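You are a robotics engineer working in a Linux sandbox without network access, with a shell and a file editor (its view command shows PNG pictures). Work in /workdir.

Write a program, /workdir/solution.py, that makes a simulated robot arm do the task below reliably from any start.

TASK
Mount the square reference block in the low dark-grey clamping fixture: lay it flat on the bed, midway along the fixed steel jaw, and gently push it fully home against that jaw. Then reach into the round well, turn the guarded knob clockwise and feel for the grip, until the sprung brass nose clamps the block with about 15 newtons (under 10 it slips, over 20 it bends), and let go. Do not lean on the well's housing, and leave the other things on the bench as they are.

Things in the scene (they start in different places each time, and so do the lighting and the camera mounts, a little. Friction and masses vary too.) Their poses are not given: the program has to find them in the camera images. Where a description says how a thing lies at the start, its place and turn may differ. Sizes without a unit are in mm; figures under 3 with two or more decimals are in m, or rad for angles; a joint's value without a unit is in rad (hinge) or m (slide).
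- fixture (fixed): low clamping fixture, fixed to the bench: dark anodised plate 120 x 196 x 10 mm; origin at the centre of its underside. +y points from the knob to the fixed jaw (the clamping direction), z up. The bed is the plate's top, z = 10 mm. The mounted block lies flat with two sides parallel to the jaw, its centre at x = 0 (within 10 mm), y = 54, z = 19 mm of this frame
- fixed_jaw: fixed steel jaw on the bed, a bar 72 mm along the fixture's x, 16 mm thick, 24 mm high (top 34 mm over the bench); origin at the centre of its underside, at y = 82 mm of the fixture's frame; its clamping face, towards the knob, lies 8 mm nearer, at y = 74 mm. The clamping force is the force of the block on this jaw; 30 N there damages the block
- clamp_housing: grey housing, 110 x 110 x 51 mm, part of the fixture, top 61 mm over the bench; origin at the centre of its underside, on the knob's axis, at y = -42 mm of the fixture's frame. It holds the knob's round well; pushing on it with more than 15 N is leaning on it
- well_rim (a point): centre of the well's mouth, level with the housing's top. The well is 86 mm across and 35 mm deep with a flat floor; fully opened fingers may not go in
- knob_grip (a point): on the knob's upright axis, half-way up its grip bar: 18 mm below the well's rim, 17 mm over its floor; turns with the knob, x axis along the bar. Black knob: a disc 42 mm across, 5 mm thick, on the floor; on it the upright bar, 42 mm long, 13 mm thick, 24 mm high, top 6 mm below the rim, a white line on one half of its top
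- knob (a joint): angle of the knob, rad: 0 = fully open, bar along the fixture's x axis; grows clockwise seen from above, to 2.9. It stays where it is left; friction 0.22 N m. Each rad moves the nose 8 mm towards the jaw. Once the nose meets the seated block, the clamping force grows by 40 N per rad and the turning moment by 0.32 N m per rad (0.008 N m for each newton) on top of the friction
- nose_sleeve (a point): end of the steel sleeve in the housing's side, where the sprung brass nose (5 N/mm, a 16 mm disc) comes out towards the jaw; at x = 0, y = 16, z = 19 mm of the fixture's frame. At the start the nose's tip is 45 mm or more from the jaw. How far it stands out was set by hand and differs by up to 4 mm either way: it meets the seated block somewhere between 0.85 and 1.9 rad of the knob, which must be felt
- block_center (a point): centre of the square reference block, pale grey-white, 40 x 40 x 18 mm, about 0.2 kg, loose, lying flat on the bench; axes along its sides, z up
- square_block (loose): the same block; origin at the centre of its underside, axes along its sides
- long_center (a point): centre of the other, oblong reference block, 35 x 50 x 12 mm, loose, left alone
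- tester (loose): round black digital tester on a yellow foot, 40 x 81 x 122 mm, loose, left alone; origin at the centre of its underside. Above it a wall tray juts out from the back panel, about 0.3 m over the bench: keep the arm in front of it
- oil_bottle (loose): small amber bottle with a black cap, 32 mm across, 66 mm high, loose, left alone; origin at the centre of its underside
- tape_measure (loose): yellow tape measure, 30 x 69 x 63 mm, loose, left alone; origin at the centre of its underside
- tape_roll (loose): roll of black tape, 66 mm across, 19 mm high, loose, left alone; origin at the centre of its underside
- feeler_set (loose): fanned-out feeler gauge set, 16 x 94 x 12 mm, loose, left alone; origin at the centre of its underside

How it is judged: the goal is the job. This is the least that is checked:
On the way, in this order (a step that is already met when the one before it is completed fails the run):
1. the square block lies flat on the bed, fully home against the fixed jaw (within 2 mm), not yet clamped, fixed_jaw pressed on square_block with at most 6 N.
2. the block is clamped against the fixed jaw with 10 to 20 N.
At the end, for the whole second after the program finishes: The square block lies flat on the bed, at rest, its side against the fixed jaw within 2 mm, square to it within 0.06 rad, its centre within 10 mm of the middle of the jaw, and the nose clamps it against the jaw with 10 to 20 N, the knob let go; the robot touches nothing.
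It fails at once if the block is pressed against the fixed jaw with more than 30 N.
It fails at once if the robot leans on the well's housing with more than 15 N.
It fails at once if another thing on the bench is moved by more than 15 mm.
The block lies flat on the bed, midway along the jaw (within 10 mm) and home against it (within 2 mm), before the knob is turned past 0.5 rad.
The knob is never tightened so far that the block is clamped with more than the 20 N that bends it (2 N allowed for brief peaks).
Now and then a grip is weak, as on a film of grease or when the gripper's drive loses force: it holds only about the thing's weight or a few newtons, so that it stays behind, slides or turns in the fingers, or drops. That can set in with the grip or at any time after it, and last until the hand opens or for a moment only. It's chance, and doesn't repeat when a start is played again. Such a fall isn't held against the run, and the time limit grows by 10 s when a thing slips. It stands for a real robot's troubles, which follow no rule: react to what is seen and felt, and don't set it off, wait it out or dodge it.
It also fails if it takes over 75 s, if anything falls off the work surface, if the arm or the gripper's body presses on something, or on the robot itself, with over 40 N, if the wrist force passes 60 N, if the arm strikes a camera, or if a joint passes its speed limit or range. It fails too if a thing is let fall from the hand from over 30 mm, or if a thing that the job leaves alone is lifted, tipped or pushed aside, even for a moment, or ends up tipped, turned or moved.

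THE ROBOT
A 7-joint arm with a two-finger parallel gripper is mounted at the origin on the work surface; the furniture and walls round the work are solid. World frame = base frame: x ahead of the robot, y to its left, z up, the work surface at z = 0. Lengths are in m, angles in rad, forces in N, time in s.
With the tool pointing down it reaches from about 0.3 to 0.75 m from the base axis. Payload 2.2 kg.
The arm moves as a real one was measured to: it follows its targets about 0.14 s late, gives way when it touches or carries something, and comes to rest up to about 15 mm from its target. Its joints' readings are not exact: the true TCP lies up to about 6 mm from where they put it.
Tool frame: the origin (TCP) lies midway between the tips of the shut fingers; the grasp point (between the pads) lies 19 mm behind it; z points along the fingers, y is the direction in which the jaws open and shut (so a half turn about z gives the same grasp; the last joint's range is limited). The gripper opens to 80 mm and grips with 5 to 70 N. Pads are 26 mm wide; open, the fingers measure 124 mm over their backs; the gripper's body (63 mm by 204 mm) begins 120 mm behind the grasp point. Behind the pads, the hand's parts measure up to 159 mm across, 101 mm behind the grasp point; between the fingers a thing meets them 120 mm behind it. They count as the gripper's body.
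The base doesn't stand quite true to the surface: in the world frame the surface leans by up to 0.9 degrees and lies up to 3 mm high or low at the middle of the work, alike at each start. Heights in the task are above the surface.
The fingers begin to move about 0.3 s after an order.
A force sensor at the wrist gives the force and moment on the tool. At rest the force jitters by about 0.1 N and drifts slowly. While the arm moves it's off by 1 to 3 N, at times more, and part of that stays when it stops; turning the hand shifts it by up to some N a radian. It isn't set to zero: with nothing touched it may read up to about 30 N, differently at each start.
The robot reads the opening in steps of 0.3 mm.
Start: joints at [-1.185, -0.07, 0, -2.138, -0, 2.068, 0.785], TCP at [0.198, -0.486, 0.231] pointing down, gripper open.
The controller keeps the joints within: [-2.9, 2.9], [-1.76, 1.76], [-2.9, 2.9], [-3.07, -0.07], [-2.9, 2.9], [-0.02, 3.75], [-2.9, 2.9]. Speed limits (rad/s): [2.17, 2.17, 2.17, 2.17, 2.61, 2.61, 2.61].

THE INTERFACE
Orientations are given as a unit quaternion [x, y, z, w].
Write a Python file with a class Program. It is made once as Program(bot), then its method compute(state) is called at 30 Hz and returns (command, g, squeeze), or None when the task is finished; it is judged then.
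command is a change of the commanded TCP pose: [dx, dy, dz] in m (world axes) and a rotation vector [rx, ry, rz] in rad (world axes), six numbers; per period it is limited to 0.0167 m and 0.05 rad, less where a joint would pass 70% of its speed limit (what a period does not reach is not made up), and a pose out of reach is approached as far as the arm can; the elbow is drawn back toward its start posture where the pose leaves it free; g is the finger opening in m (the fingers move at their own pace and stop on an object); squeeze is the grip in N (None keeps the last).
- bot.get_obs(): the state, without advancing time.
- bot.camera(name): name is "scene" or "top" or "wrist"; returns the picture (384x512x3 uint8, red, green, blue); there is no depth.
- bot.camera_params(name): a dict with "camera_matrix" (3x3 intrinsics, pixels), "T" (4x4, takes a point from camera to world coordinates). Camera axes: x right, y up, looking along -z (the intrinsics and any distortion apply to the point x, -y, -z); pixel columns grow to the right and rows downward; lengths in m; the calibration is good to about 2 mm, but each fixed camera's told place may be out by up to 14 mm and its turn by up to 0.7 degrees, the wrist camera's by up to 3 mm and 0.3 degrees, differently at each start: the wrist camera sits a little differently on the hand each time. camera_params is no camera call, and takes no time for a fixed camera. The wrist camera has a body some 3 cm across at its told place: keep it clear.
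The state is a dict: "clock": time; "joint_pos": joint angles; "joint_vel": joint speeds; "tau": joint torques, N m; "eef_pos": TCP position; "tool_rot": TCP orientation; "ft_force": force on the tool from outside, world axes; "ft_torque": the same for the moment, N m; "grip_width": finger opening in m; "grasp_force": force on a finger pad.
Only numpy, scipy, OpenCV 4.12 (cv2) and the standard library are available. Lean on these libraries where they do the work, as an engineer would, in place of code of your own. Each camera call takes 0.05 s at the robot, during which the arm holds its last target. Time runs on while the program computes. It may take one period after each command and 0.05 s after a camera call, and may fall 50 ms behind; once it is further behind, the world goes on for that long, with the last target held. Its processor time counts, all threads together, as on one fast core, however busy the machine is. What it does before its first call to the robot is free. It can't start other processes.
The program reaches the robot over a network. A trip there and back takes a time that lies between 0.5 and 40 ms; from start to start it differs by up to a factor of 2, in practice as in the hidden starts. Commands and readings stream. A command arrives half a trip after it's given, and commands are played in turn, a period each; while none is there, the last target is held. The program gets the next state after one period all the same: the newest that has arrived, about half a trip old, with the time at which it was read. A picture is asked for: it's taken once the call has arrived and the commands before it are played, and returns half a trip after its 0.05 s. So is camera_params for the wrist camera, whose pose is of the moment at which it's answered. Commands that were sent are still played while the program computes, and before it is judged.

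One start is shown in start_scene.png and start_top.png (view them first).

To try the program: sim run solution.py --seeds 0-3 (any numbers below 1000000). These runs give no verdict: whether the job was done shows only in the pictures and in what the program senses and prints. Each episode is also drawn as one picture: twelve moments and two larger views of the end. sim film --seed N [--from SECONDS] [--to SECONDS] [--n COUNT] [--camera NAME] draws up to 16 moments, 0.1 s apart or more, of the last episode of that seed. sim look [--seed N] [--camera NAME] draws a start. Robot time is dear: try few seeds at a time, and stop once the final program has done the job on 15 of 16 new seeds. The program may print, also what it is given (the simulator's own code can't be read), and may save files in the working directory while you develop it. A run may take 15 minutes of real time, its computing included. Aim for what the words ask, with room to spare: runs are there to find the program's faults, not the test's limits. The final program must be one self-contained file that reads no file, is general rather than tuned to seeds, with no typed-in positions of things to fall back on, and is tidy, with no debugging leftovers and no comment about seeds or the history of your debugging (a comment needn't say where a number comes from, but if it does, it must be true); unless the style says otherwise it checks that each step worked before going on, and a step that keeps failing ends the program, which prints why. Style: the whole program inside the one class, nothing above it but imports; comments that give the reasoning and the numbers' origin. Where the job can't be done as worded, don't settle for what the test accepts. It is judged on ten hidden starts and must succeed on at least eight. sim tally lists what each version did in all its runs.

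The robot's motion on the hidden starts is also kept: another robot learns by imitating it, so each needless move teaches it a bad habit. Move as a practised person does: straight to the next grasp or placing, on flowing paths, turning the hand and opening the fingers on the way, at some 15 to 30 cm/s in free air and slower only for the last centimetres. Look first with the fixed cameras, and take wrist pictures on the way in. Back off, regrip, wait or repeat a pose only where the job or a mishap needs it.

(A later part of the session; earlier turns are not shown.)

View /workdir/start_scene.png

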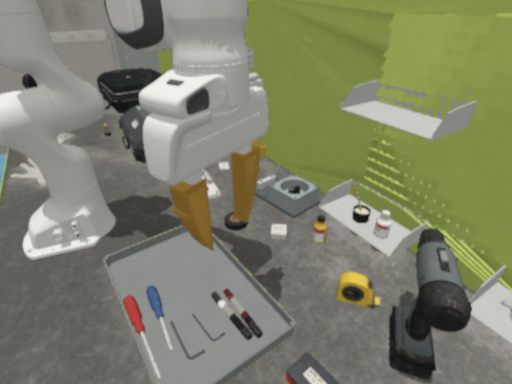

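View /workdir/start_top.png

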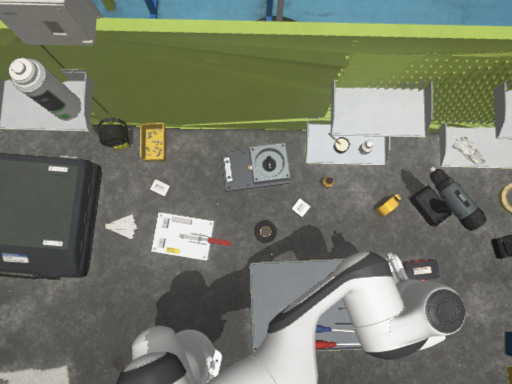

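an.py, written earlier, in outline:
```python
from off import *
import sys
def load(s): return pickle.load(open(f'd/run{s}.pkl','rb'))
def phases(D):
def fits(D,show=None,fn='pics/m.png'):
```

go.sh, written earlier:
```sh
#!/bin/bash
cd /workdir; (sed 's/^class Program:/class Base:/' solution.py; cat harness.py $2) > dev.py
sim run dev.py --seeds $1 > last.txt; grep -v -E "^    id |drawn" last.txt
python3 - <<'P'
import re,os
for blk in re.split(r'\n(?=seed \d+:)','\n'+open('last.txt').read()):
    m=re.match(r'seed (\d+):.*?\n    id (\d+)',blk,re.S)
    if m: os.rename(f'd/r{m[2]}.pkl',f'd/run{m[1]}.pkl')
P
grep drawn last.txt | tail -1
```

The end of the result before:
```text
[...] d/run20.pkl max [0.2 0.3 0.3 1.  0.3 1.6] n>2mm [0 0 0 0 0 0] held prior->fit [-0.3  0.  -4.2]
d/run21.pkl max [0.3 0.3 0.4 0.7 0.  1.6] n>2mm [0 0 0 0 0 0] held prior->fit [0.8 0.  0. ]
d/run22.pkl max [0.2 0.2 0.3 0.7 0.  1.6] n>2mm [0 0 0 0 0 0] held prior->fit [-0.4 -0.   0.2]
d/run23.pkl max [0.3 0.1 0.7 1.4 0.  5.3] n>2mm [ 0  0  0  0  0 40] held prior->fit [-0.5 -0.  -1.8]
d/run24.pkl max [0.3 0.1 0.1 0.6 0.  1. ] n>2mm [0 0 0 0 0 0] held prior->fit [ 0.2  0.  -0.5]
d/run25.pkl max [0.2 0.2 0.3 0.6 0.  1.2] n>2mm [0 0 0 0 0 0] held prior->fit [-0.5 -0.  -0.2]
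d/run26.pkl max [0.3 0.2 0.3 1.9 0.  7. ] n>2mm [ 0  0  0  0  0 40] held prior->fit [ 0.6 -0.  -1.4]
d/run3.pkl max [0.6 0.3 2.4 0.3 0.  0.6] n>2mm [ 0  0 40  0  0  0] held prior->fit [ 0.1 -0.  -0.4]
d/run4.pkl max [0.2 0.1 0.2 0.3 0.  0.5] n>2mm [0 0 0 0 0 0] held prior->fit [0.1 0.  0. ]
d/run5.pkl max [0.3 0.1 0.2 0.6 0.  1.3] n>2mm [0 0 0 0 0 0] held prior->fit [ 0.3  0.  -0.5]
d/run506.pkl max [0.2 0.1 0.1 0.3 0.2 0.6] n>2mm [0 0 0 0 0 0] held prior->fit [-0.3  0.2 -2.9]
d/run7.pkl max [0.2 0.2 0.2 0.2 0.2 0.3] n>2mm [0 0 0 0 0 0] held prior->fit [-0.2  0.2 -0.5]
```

```bash
cd /workdir && cat > t11.py <<'E'
from an import *
o=[]
for s in sys.argv[1:]:
    D=load(s)
    f=[f for f in D['fits'] if f['phase']=='refit_fixture'][0];h=[f for f in D['fits'] if f['phase']=='look_at_fixture' and len(f['outline'])<100][0]
    P=solution.Program(None);spy(P)
    v=P.make_view(f['pic'],*f['cam']);v.hand=f['hand'];P.wrist_view=lambda:v
    P.fixture=f['pose'].copy();P.held=P.relative(f['hand'],h['prior']);pr=P.held.copy();P.look_at_fixture()
    l=[l for l in D['L'] if l['phase'].startswith('place/push_home')]
    bed=(P.relative(P.fixture,P.compose(l[-1]['pose'],P.held))[:3]*1e3).round(1) if l else None
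    print(s,'prior',(pr[:3]*1e3).round(1),'old',(P.relative(f['hand'],h['pose'])[:3]*1e3).round(1),'new',(P.held[:3]*1e3).round(1),[round(float(x[3]),2) for x in P.fits[1:]],'seated at',bed)
    o.append(draw(P,v,[(P.held_outline,P.compose(f['hand'],P.held))],5)[900:1450,950:1430])
while len(o)%4:o.append(o[0]*0)
cv2.imwrite('pics/c.png',np.vstack([np.hstack(o[i:i+4]) for i in range(0,min(len(o),8),4)]))
E
python3 t11.py 23 26 14 15 2 13 20 506 0 1 10 103 11 113 119 12 121 128 132 133 137 16 17 18 19 21 22 24 25 3 4 5 7
```

View /workdir/pics/c.png

```text
23 prior [-0.3 -0.  -4.3] old [-0.8 -0.  -6.1] new [ -2.1   0.  -11.1] [1.0] seated at [ 0.9 53.9  9.5]
26 prior [ 0.5 -0.  -3.9] old [ 1.1 -0.  -5.2] new [ -0.4  -0.  -11.6] [1.0] seated at [ 1.5 54.   9.9]
14 prior [ 0.4  0.  -3.6] old [ 1.9 -0.  -4.5] new [ 0.8 -0.  -6.6] [1.0] seated at [ 0.6 53.4  9.4]
15 prior [-0.7 -0.  -5.5] old [-0.6 -0.  -4.3] new [ 0.1  0.  -2. ] [1.0] seated at [-0.2 54.6 10.6]
2 prior [-0.4 -0.  -3.8] old [ 1.6 -1.3 15.9] new [-0.4 -0.  -3.8] [0.45, 0.58] seated at [ 0.  54.2 11. ]
13 prior [ 0.7  0.  -4.1] old [-0.6 -0.2 -8.8] new [-0.3 -0.  -8. ] [1.0] seated at [ 0.  52.3  6.1]
20 prior [ 0.4  0.  -4.3] old [ 0.1  0.  -8.5] new [-0.4 -0.  -9.3] [0.84, 0.84] seated at [ 0.5 53.2  8. ]
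506 prior [ 0.5  0.  -3.9] old [ 0.2  0.2 -6.8] new [ 0.2 -0.  -6.6] [1.0] seated at [ 0.3 53.5  8.7]
0 prior [ 0.2  0.  -4.1] old [ 0.6 -0.2 -3.2] new [ 0.6 -0.  -3.1] [1.0] seated at [-0.1 55.5 12. ]
1 prior [ 0.1  0.  -3.8] old [-0.8 -0.  -5.2] new [-0.7  0.  -4.9] [1.0] seated at [ 0.7 53.3  6.7]
10 prior [ 0.4 -0.  -4.3] old [ 0.6  0.2 -6.8] new [ 0.8 -0.  -6.7] [1.0] seated at [ 0.3 54.7  8.2]
103 prior [ 0.2 -0.  -6.7] old [ 1.4  0.  -8.4] new [ 1.4 -0.  -8.5] [1.0] seated at [ 0.6 54.4  9.8]
11 prior [ 0.   0.  -2.8] old [ 1.7  0.  -4.1] new [ 1.8 -0.  -3.6] [1.0] seated at [-0.  53.4  8.3]
113 prior [ 0.1  0.  -4.4] old [ 0.6  0.2 -4.3] new [ 0.6 -0.  -4.4] [1.0] seated at [ 0.6 53.2  8. ]
119 prior [ 0.6  0.  -3.7] old [ 1.6  0.  -3.1] new [ 2.1  0.  -1.8] [1.0] seated at [ 0.3 54.3  9.3]
12 prior [ 0.9 -0.  -4.2] old [ 0.8 -0.  -6.3] new [ 0.8  0.  -6.2] [1.0] seated at [ 0.1 53.9 11.7]
121 prior [ 0.7  0.  -4.4] old [ 1.3 -0.  -4.6] new [ 1.6  0.  -3.5] [1.0] seated at [ 0.6 53.8  9.8]
128 prior [ 0.7 -0.  -3.5] old [ 0.8  0.1 -4.6] new [ 0.8 -0.  -4.5] [1.0] seated at [ 0.8 53.3  8.3]
132 prior [ 0.5  0.  -3.6] old [ 0.4  0.  -3.7] new [ 0.8  0.  -2.6] [1.0] seated at [ 0.7 53.5  8.4]
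133 prior [ 0.7  0.  -4.2] old [ 0.7 -0.  -4.4] new [ 1.   0.  -3.9] [1.0] seated at [ 0.6 53.7 10.6]
137 prior [ 0.8  0.  -3.8] old [ 0.2  0.  -5.4] new [ 0.3  0.  -5.2] [1.0] seated at [ 0.9 54.   9.5]
16 prior [ 0.7  0.  -4. ] old [ 0.9  0.  -3.9] new [ 1.3  0.  -2.7] [1.0] seated at [ 0.6 53.8  9.2]
17 prior [ 0.7  0.  -3.4] old [ 0.5 -0.  -4. ] new [ 0.8  0.  -3.1] [1.0] seated at [ 0.1 53.6 10.6]
18 prior [ 0.6  0.  -3.8] old [ 0.9 -0.  -4.5] new [ 1.2 -0.  -3.8] [1.0] seated at [-0.2 53.2  8. ]
19 prior [-0.3 -0.  -3.3] old [-0.2 -0.  -2.2] new [ 0.3 -0.  -0.7] [1.0] seated at [ 0.2 53.6 10.4]
21 prior [ 0.6 -0.  -4.2] old [ 1.4  0.  -4.2] new [ 1.8 -0.  -3. ] [1.0] seated at [ 0.3 54.   9.9]
22 prior [ 0.1 -0.  -4.5] old [-0.3 -0.  -4.2] new [ 0.1 -0.  -3. ] [1.0] seated at [ 0.8 53.6  8.5]
24 prior [-0.6 -0.  -4.6] old [-0.4  0.  -5. ] new [ 0.  -0.  -4.3] [1.0] seated at [ 0.8 55.1 12. ]
25 prior [-0.6  0.  -4. ] old [-1.2 -0.  -4.2] new [-0.9  0.  -3.5] [0.66, 0.66] seated at [ 0.8 54.   9.3]
3 prior [-0.2 -0.  -7.5] old [-0.1 -0.  -7.9] new [ 0.   0.  -7.6] [1.0] seated at [ 1.  54.2  9.7]
4 prior [ 0.   0.  -4.4] old [ 0.2  0.  -4.3] new [ 0.3  0.  -4.1] [1.0] seated at [-0.1 54.5  8.7]
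5 prior [ 0.8 -0.  -3.8] old [ 1.1  0.  -4.3] new [ 1.4 -0.  -3.4] [1.0] seated at [ 0.7 53.7  9.1]
7 prior [ 0.4 -0.  -4.2] old [ 0.2  0.2 -4.7] new [ 0.1 -0.  -4.9] [1.0] seated at [ 0.7 53.3  7.6]
```

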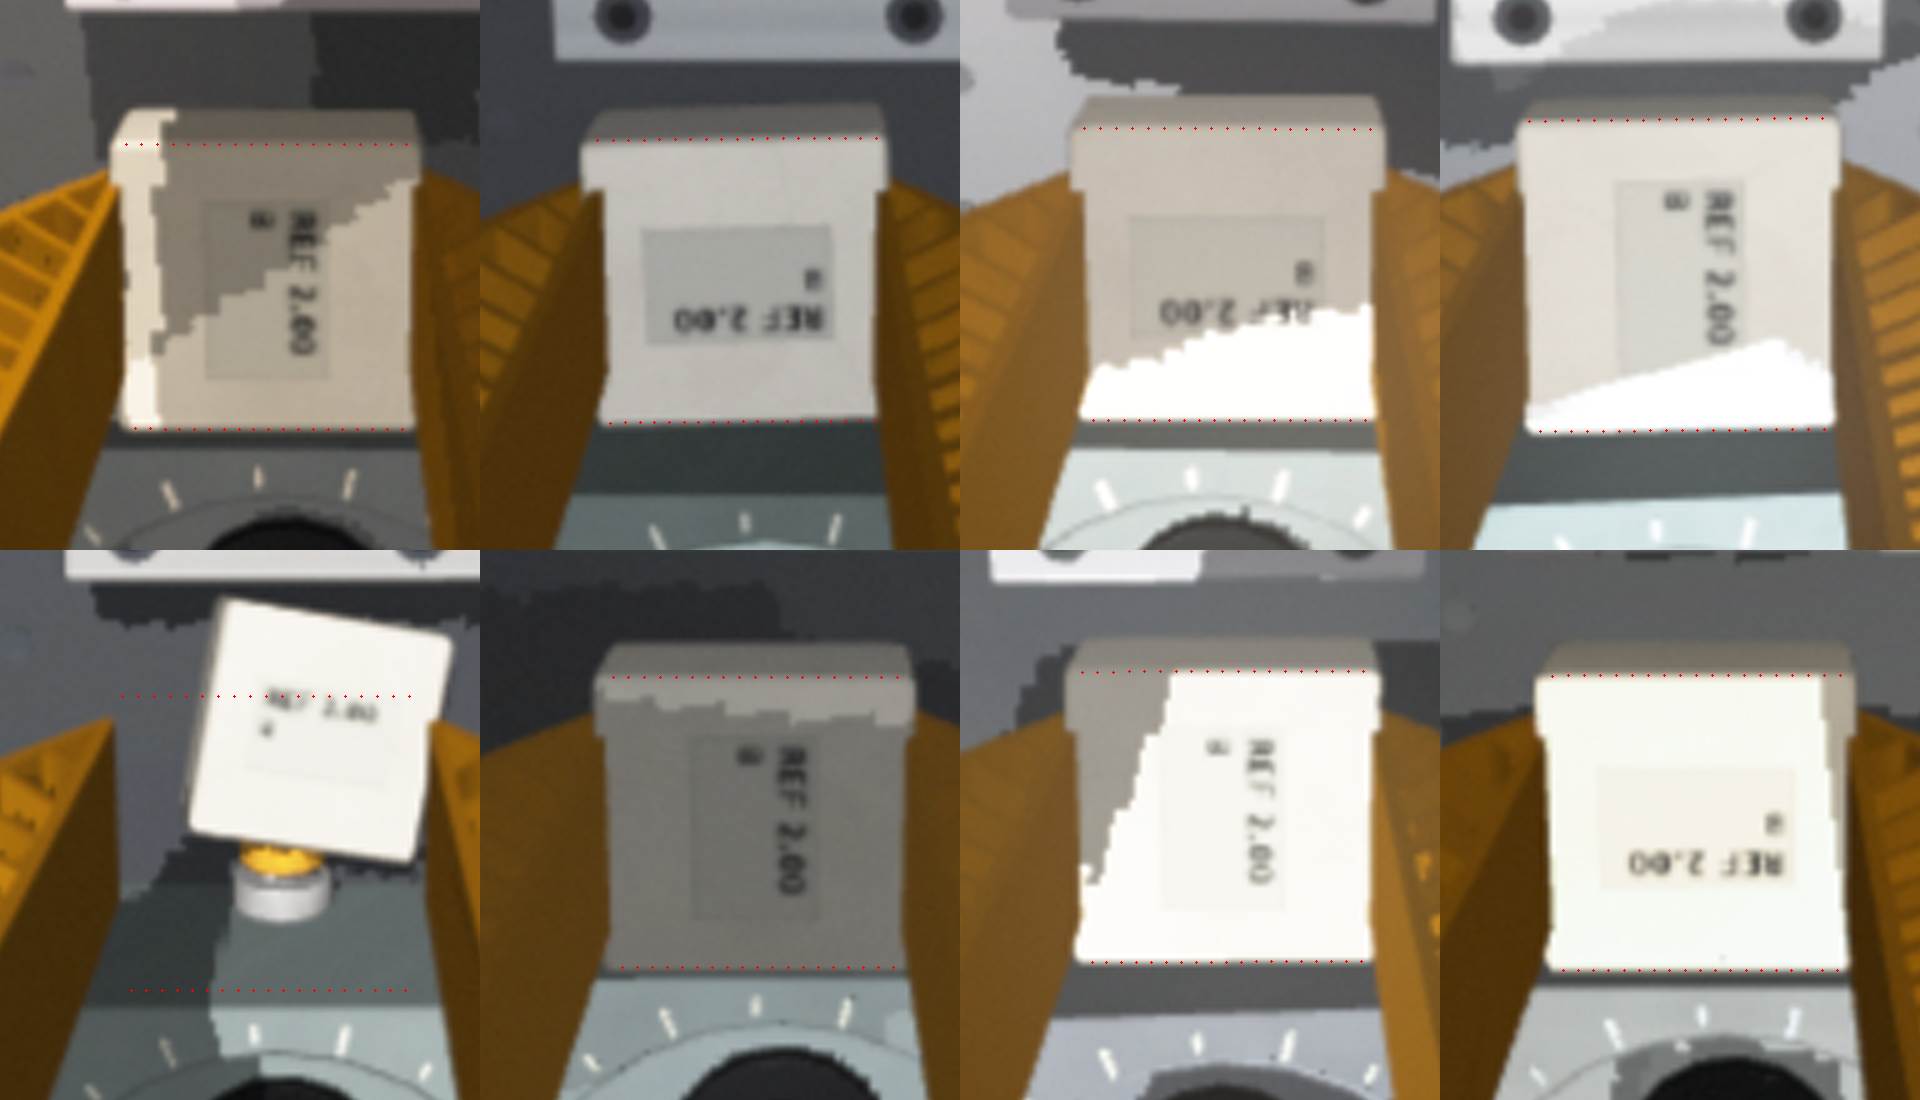

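```bash
cd /workdir && ./go.sh 504 2>&1 | tail -8; python3 an.py 504
```

View /workdir/pics/p.png

```text
seed 504: ran (21.67 s, 0.07 s of it while the program computed)
  peaks (forces smoothed over 0.04 s; joint_speed as a share of its limit): {'wrist_N': 11.21, 'joint_speed': 0.39}
  printed:
    Contact at 1.74 rad; clamped with 15.7 N by angle, 13.5 N by moment.
1 run
seed 504 drawn, picture: /workdir/pics/film_80_504.png
0.00  [ 0.1976 -0.4864  0.2313 -0.     -0.0003 -1.185 ]
0.31 pick/wait [ 0.1976 -0.4864  0.2313 -0.     -0.0003 -1.185 ]
4.83 pick/grip/wait [ 0.5225  0.2138  0.0122 -0.0279 -0.0067  1.3746]
5.47 place/wait [ 0.5231  0.2123  0.0076 -0.0307 -0.0032  1.3697]
7.57 place/lower_block/wait [ 0.5456 -0.0956  0.0821  0.0016 -0.0035  1.69  ]
9.16 place/push_home/wait [ 0.5457 -0.095   0.018  -0.002   0.0016  1.6902]
10.62 place/wait [ 0.546  -0.0918  0.0178 -0.0037  0.0005  1.6861]
11.09 is_seated/wait [ 0.5455 -0.0911  0.018  -0.0023 -0.001   1.687 ]
11.29 enter_well/wait [ 0.5447 -0.0901  0.0227 -0.0004 -0.0014  1.6901]
14.29 tighten/grip/wait [ 0.5565 -0.1879  0.0426 -0.0013  0.0026 -0.0185]
14.93 tighten/turn_by_feel [ 0.557  -0.1872  0.0408  0.0023 -0.     -0.0168]
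18.93 leave_well/release/wait [ 0.5563 -0.1877  0.041   0.0007 -0.0008 -2.014 ]
19.39 leave_well/wait [ 0.5564 -0.1871  0.0407 -0.0003  0.0029 -2.0241]
20.32  [ 0.5559 -0.1869  0.098   0.0009  0.0015 -2.0167]
0.00 calibrate_wrist_camera 64 [ 0.1982 -0.4845  0.2317  0.0003 -0.0001 -1.1847] share 1.00 rel 
0.00 find_fixture 128 [ 0.5518 -0.1481  0.001   0.0003 -0.0004  0.1189] share 0.61 rel 
0.00 find_block 40 [ 0.5267  0.2227  0.     -0.     -0.      1.3809] share 1.00 rel 
3.83 find_block 40 [ 0.5226  0.2128  0.0034 -0.0003  0.0001 -0.1992] share 1.00 rel [-0.0012 -0.0384 -0.0947 -0.0103  0.0408 -1.5754]
7.66 refit_fixture 176 [ 0.5514 -0.1457  0.001   0.0006 -0.0013  0.1207] share 0.94 rel 
7.66 look_at_fixture 38 [ 0.5456 -0.0959  0.0764  0.0013 -0.0043  1.6932] share 1.00 rel 
11.39 refit_fixture 176 [ 0.5514 -0.1457  0.0017 -0.0003 -0.001   0.1206] share 0.78 rel 
11.39 is_seated 30 [ 0.5457 -0.092   0.0122 -0.0003 -0.0007  0.1127] share 1.00 rel 
0.13999999999999987
```

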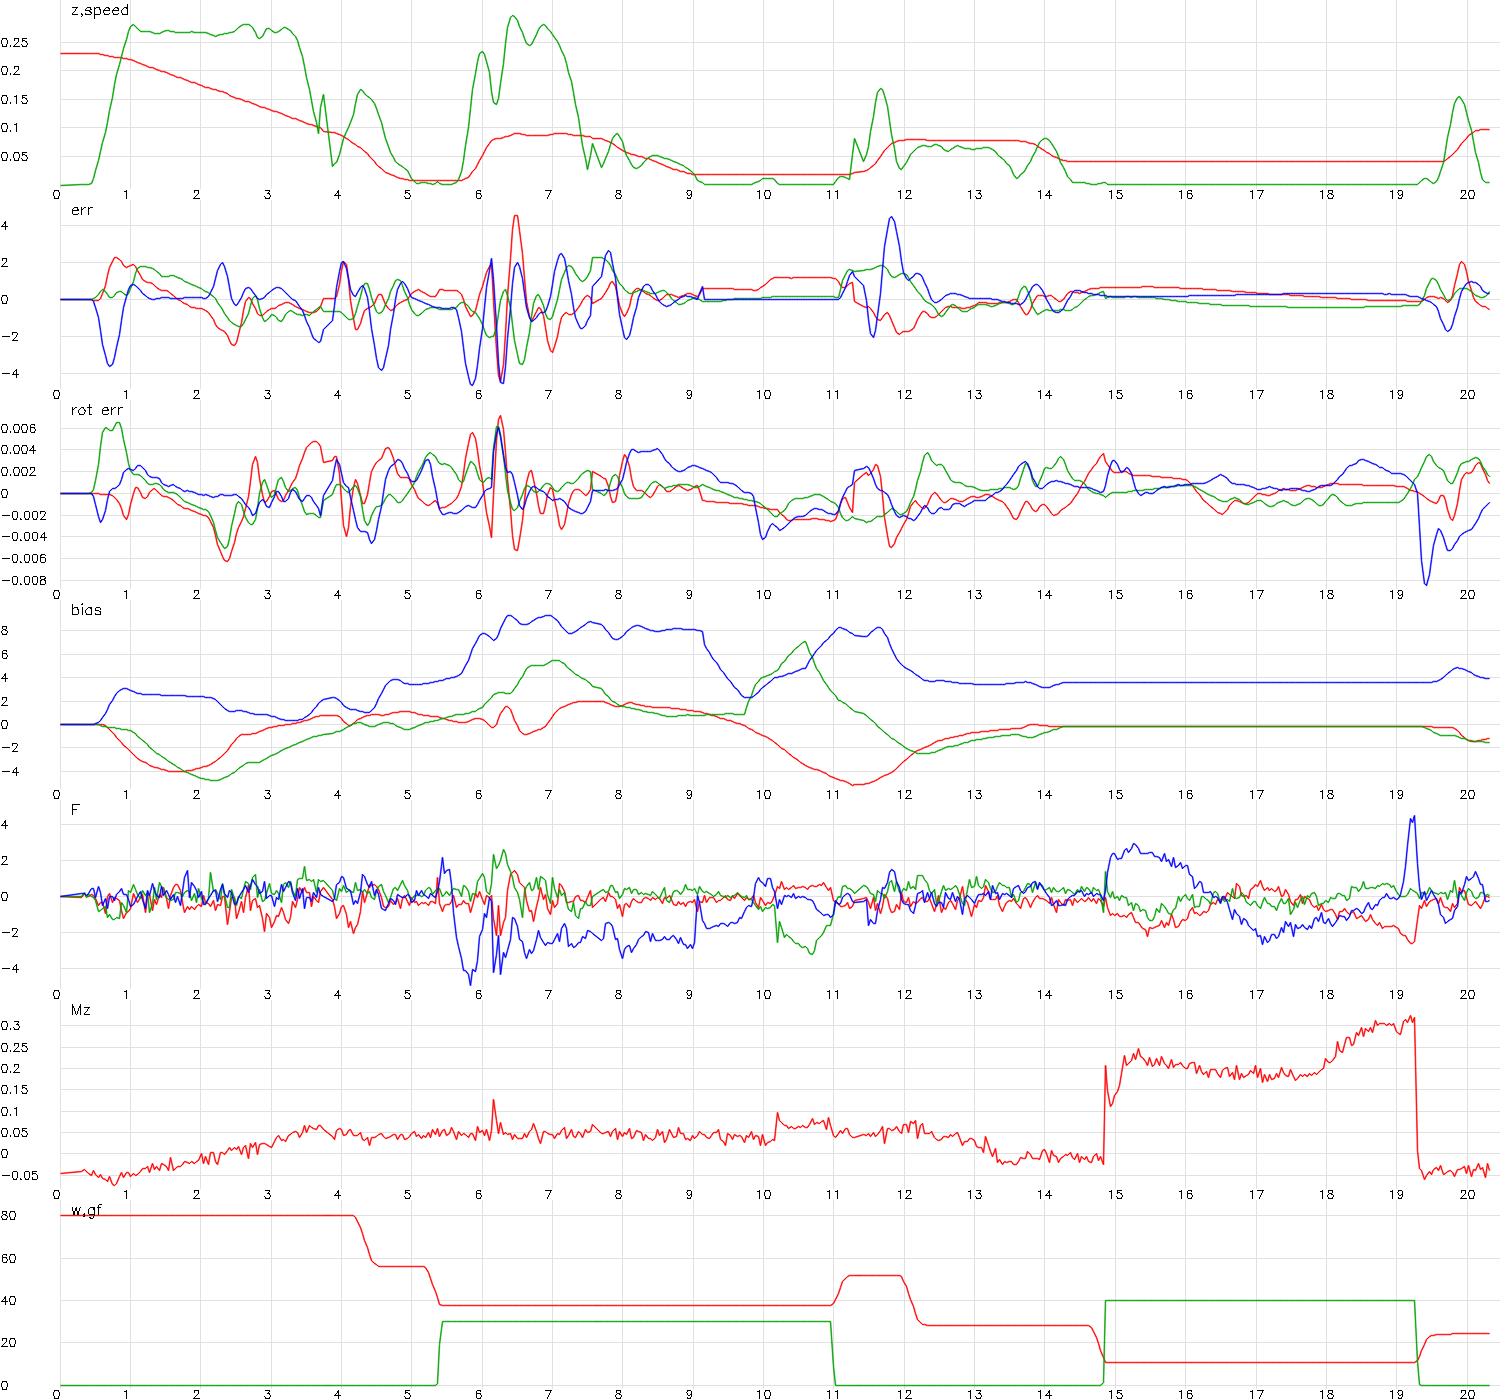

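```bash
cd /workdir && sim film --seed 504 --from 5.9 --to 6.4 --n 6 --camera top; sim film --seed 504 --from 5.9 --to 6.4 --n 6 --camera scene; python3 - <<'E'
from an import *
D=load(504)
for l in D['L']:
    if 5.8<l['st']['clock']<6.6:
        h=P.hull(l['pose'][None],P.hand_points())[0];d=P.box_distance(h,P.FURNITURE);i,j=np.unravel_index(d.argmin(),d.shape)
        print('%.2f'%l['st']['clock'],l['pose'].round(3),(l['st']['ft_force']-D['L'][0]['st']['ft_force']).round(1),(l['st']['ft_torque']-D['L'][0]['st']['ft_torque']).round(2),'%.3f'%d.min(),P.hand_points()[i].round(3),j,h[i].round(3))
E
```

```text
picture: /workdir/pics/part_2_504.png
picture: /workdir/pics/part_3_504.png
5.83 [ 0.522  0.212  0.018 -0.024 -0.003  1.37 ] [-0.9 -0.3 -4.9] [-0.17  0.18  0.1 ] 0.007 [-0.   -0.05  0.39] 1 [0.561 0.203 0.409]
5.87 [ 0.522  0.212  0.023 -0.024 -0.003  1.37 ] [-0.5  0.2 -4.1] [-0.18  0.17  0.09] 0.007 [-0.   -0.05  0.39] 1 [0.561 0.203 0.414]
5.90 [ 0.522  0.212  0.029 -0.024 -0.003  1.37 ] [ 0.2  0.1 -4.2] [-0.12  0.17  0.08] 0.007 [-0.   -0.05  0.39] 1 [0.561 0.203 0.42 ]
5.93 [ 0.522  0.212  0.036 -0.025 -0.004  1.371] [-0.1  0.8 -3.6] [-0.07  0.15  0.11] 0.008 [-0.   -0.05  0.39] 1 [0.561 0.202 0.427]
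5.97 [ 0.523  0.211  0.043 -0.027 -0.005  1.371] [ 0.3  1.  -2.3] [-0.03  0.12  0.1 ] 0.008 [-0.   -0.05  0.39] 1 [0.561 0.202 0.435]
6.00 [ 0.523  0.21   0.051 -0.028 -0.005  1.373] [-0.2  1.3 -1.9] [-0.02  0.13  0.1 ] 0.009 [-0.   -0.05  0.39] 1 [0.561 0.201 0.442]
6.03 [ 0.524  0.209  0.059 -0.03  -0.005  1.374] [-0.4  1.  -1. ] [-0.01  0.12  0.09] 0.011 [-0.   -0.05  0.39] 1 [0.561 0.199 0.45 ]
6.07 [ 0.524  0.207  0.066 -0.031 -0.005  1.376] [ 0.1  0.3 -1.2] [-0.01  0.14  0.1 ] 0.011 [ 0.025 -0.088  0.25 ] 1 [0.608 0.214 0.319]
6.10 [ 0.525  0.204  0.072 -0.032 -0.004  1.379] [-0.1  0.1 -0.1] [-0.01  0.1   0.08] 0.005 [ 0.025 -0.088  0.25 ] 1 [0.608 0.212 0.325]
6.13 [ 0.525  0.201  0.078 -0.033 -0.005  1.382] [ 0.1  0.7 -0.3] [-0.03  0.1   0.1 ] 0.001 [ 0.025 -0.088  0.25 ] 1 [0.608 0.209 0.331]
6.17 [ 0.524  0.197  0.081 -0.028 -0.002  1.39 ] [-1.2  2.3 -4.2] [0.2  0.42 0.17] 0.003 [ 0.025 -0.088  0.25 ] 1 [0.608 0.207 0.333]
6.20 [ 0.521  0.193  0.081 -0.023  0.     1.396] [-2.2  1.5 -3.2] [-0.02  0.58  0.12] 0.007 [ 0.025 -0.088  0.25 ] 1 [0.607 0.203 0.333]
6.23 [ 0.52   0.188  0.082 -0.02   0.     1.402] [-0.5  1.7 -2.2] [0.14 0.18 0.09] 0.011 [ 0.025 -0.088  0.25 ] 1 [0.606 0.199 0.333]
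6.27 [ 0.52   0.183  0.082 -0.019 -0.     1.408] [-2.2  2.  -4.4] [0.03 0.52 0.12] 0.012 [ 0.035 -0.035  0.25 ] 1 [0.556 0.213 0.333]
6.30 [ 0.522  0.177  0.083 -0.02  -0.002  1.413] [-1.5  2.6 -3.1] [0.16 0.29 0.09] 0.011 [ 0.035 -0.035  0.25 ] 1 [0.557 0.206 0.334]
6.33 [ 0.524  0.169  0.084 -0.022 -0.004  1.419] [-1.2  2.4 -3.4] [0.1 0.2 0.1] 0.011 [ 0.035 -0.035  0.25 ] 1 [0.559 0.199 0.335]
6.37 [ 0.527  0.161  0.086 -0.023 -0.005  1.427] [ 0.3  1.8 -3. ] [0.03 0.12 0.09] 0.020 [ 0.035 -0.035  0.25 ] 1 [0.561 0.19  0.337]
6.40 [ 0.529  0.152  0.088 -0.025 -0.006  1.435] [ 1.2  1.4 -2.4] [-0.01  0.01  0.09] 0.029 [ 0.035 -0.035  0.25 ] 1 [0.563 0.181 0.339]
6.43 [ 0.532  0.142  0.089 -0.027 -0.007  1.444] [ 1.3  1.  -1.2] [-0.1  -0.06  0.08] 0.037 [0.05 0.   0.25] 1 [0.531 0.191 0.339]
6.47 [ 0.533  0.133  0.09  -0.027 -0.007  1.453] [ 1.5  0.5 -1.2] [-0.18 -0.11  0.09] 0.036 [0.05 0.   0.25] 1 [0.532 0.181 0.34 ]
6.50 [ 0.534  0.123  0.09  -0.027 -0.007  1.461] [ 1.2  0.2 -1.7] [-0.25 -0.08  0.08] 0.038 [0.05 0.   0.25] 1 [0.532 0.172 0.34 ]
6.53 [ 0.534  0.113  0.09  -0.025 -0.006  1.469] [ 0.7 -0.2 -2.4] [-0.25 -0.01  0.08] 0.039 [ 0.081 -0.021  0.2  ] 1 [0.558 0.191 0.291]
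6.57 [ 0.533  0.104  0.089 -0.022 -0.005  1.478] [ 0.6 -1.2 -2.5] [-0.26  0.06  0.08] 0.040 [ 0.081 -0.021  0.2  ] 1 [0.557 0.182 0.29 ]
```

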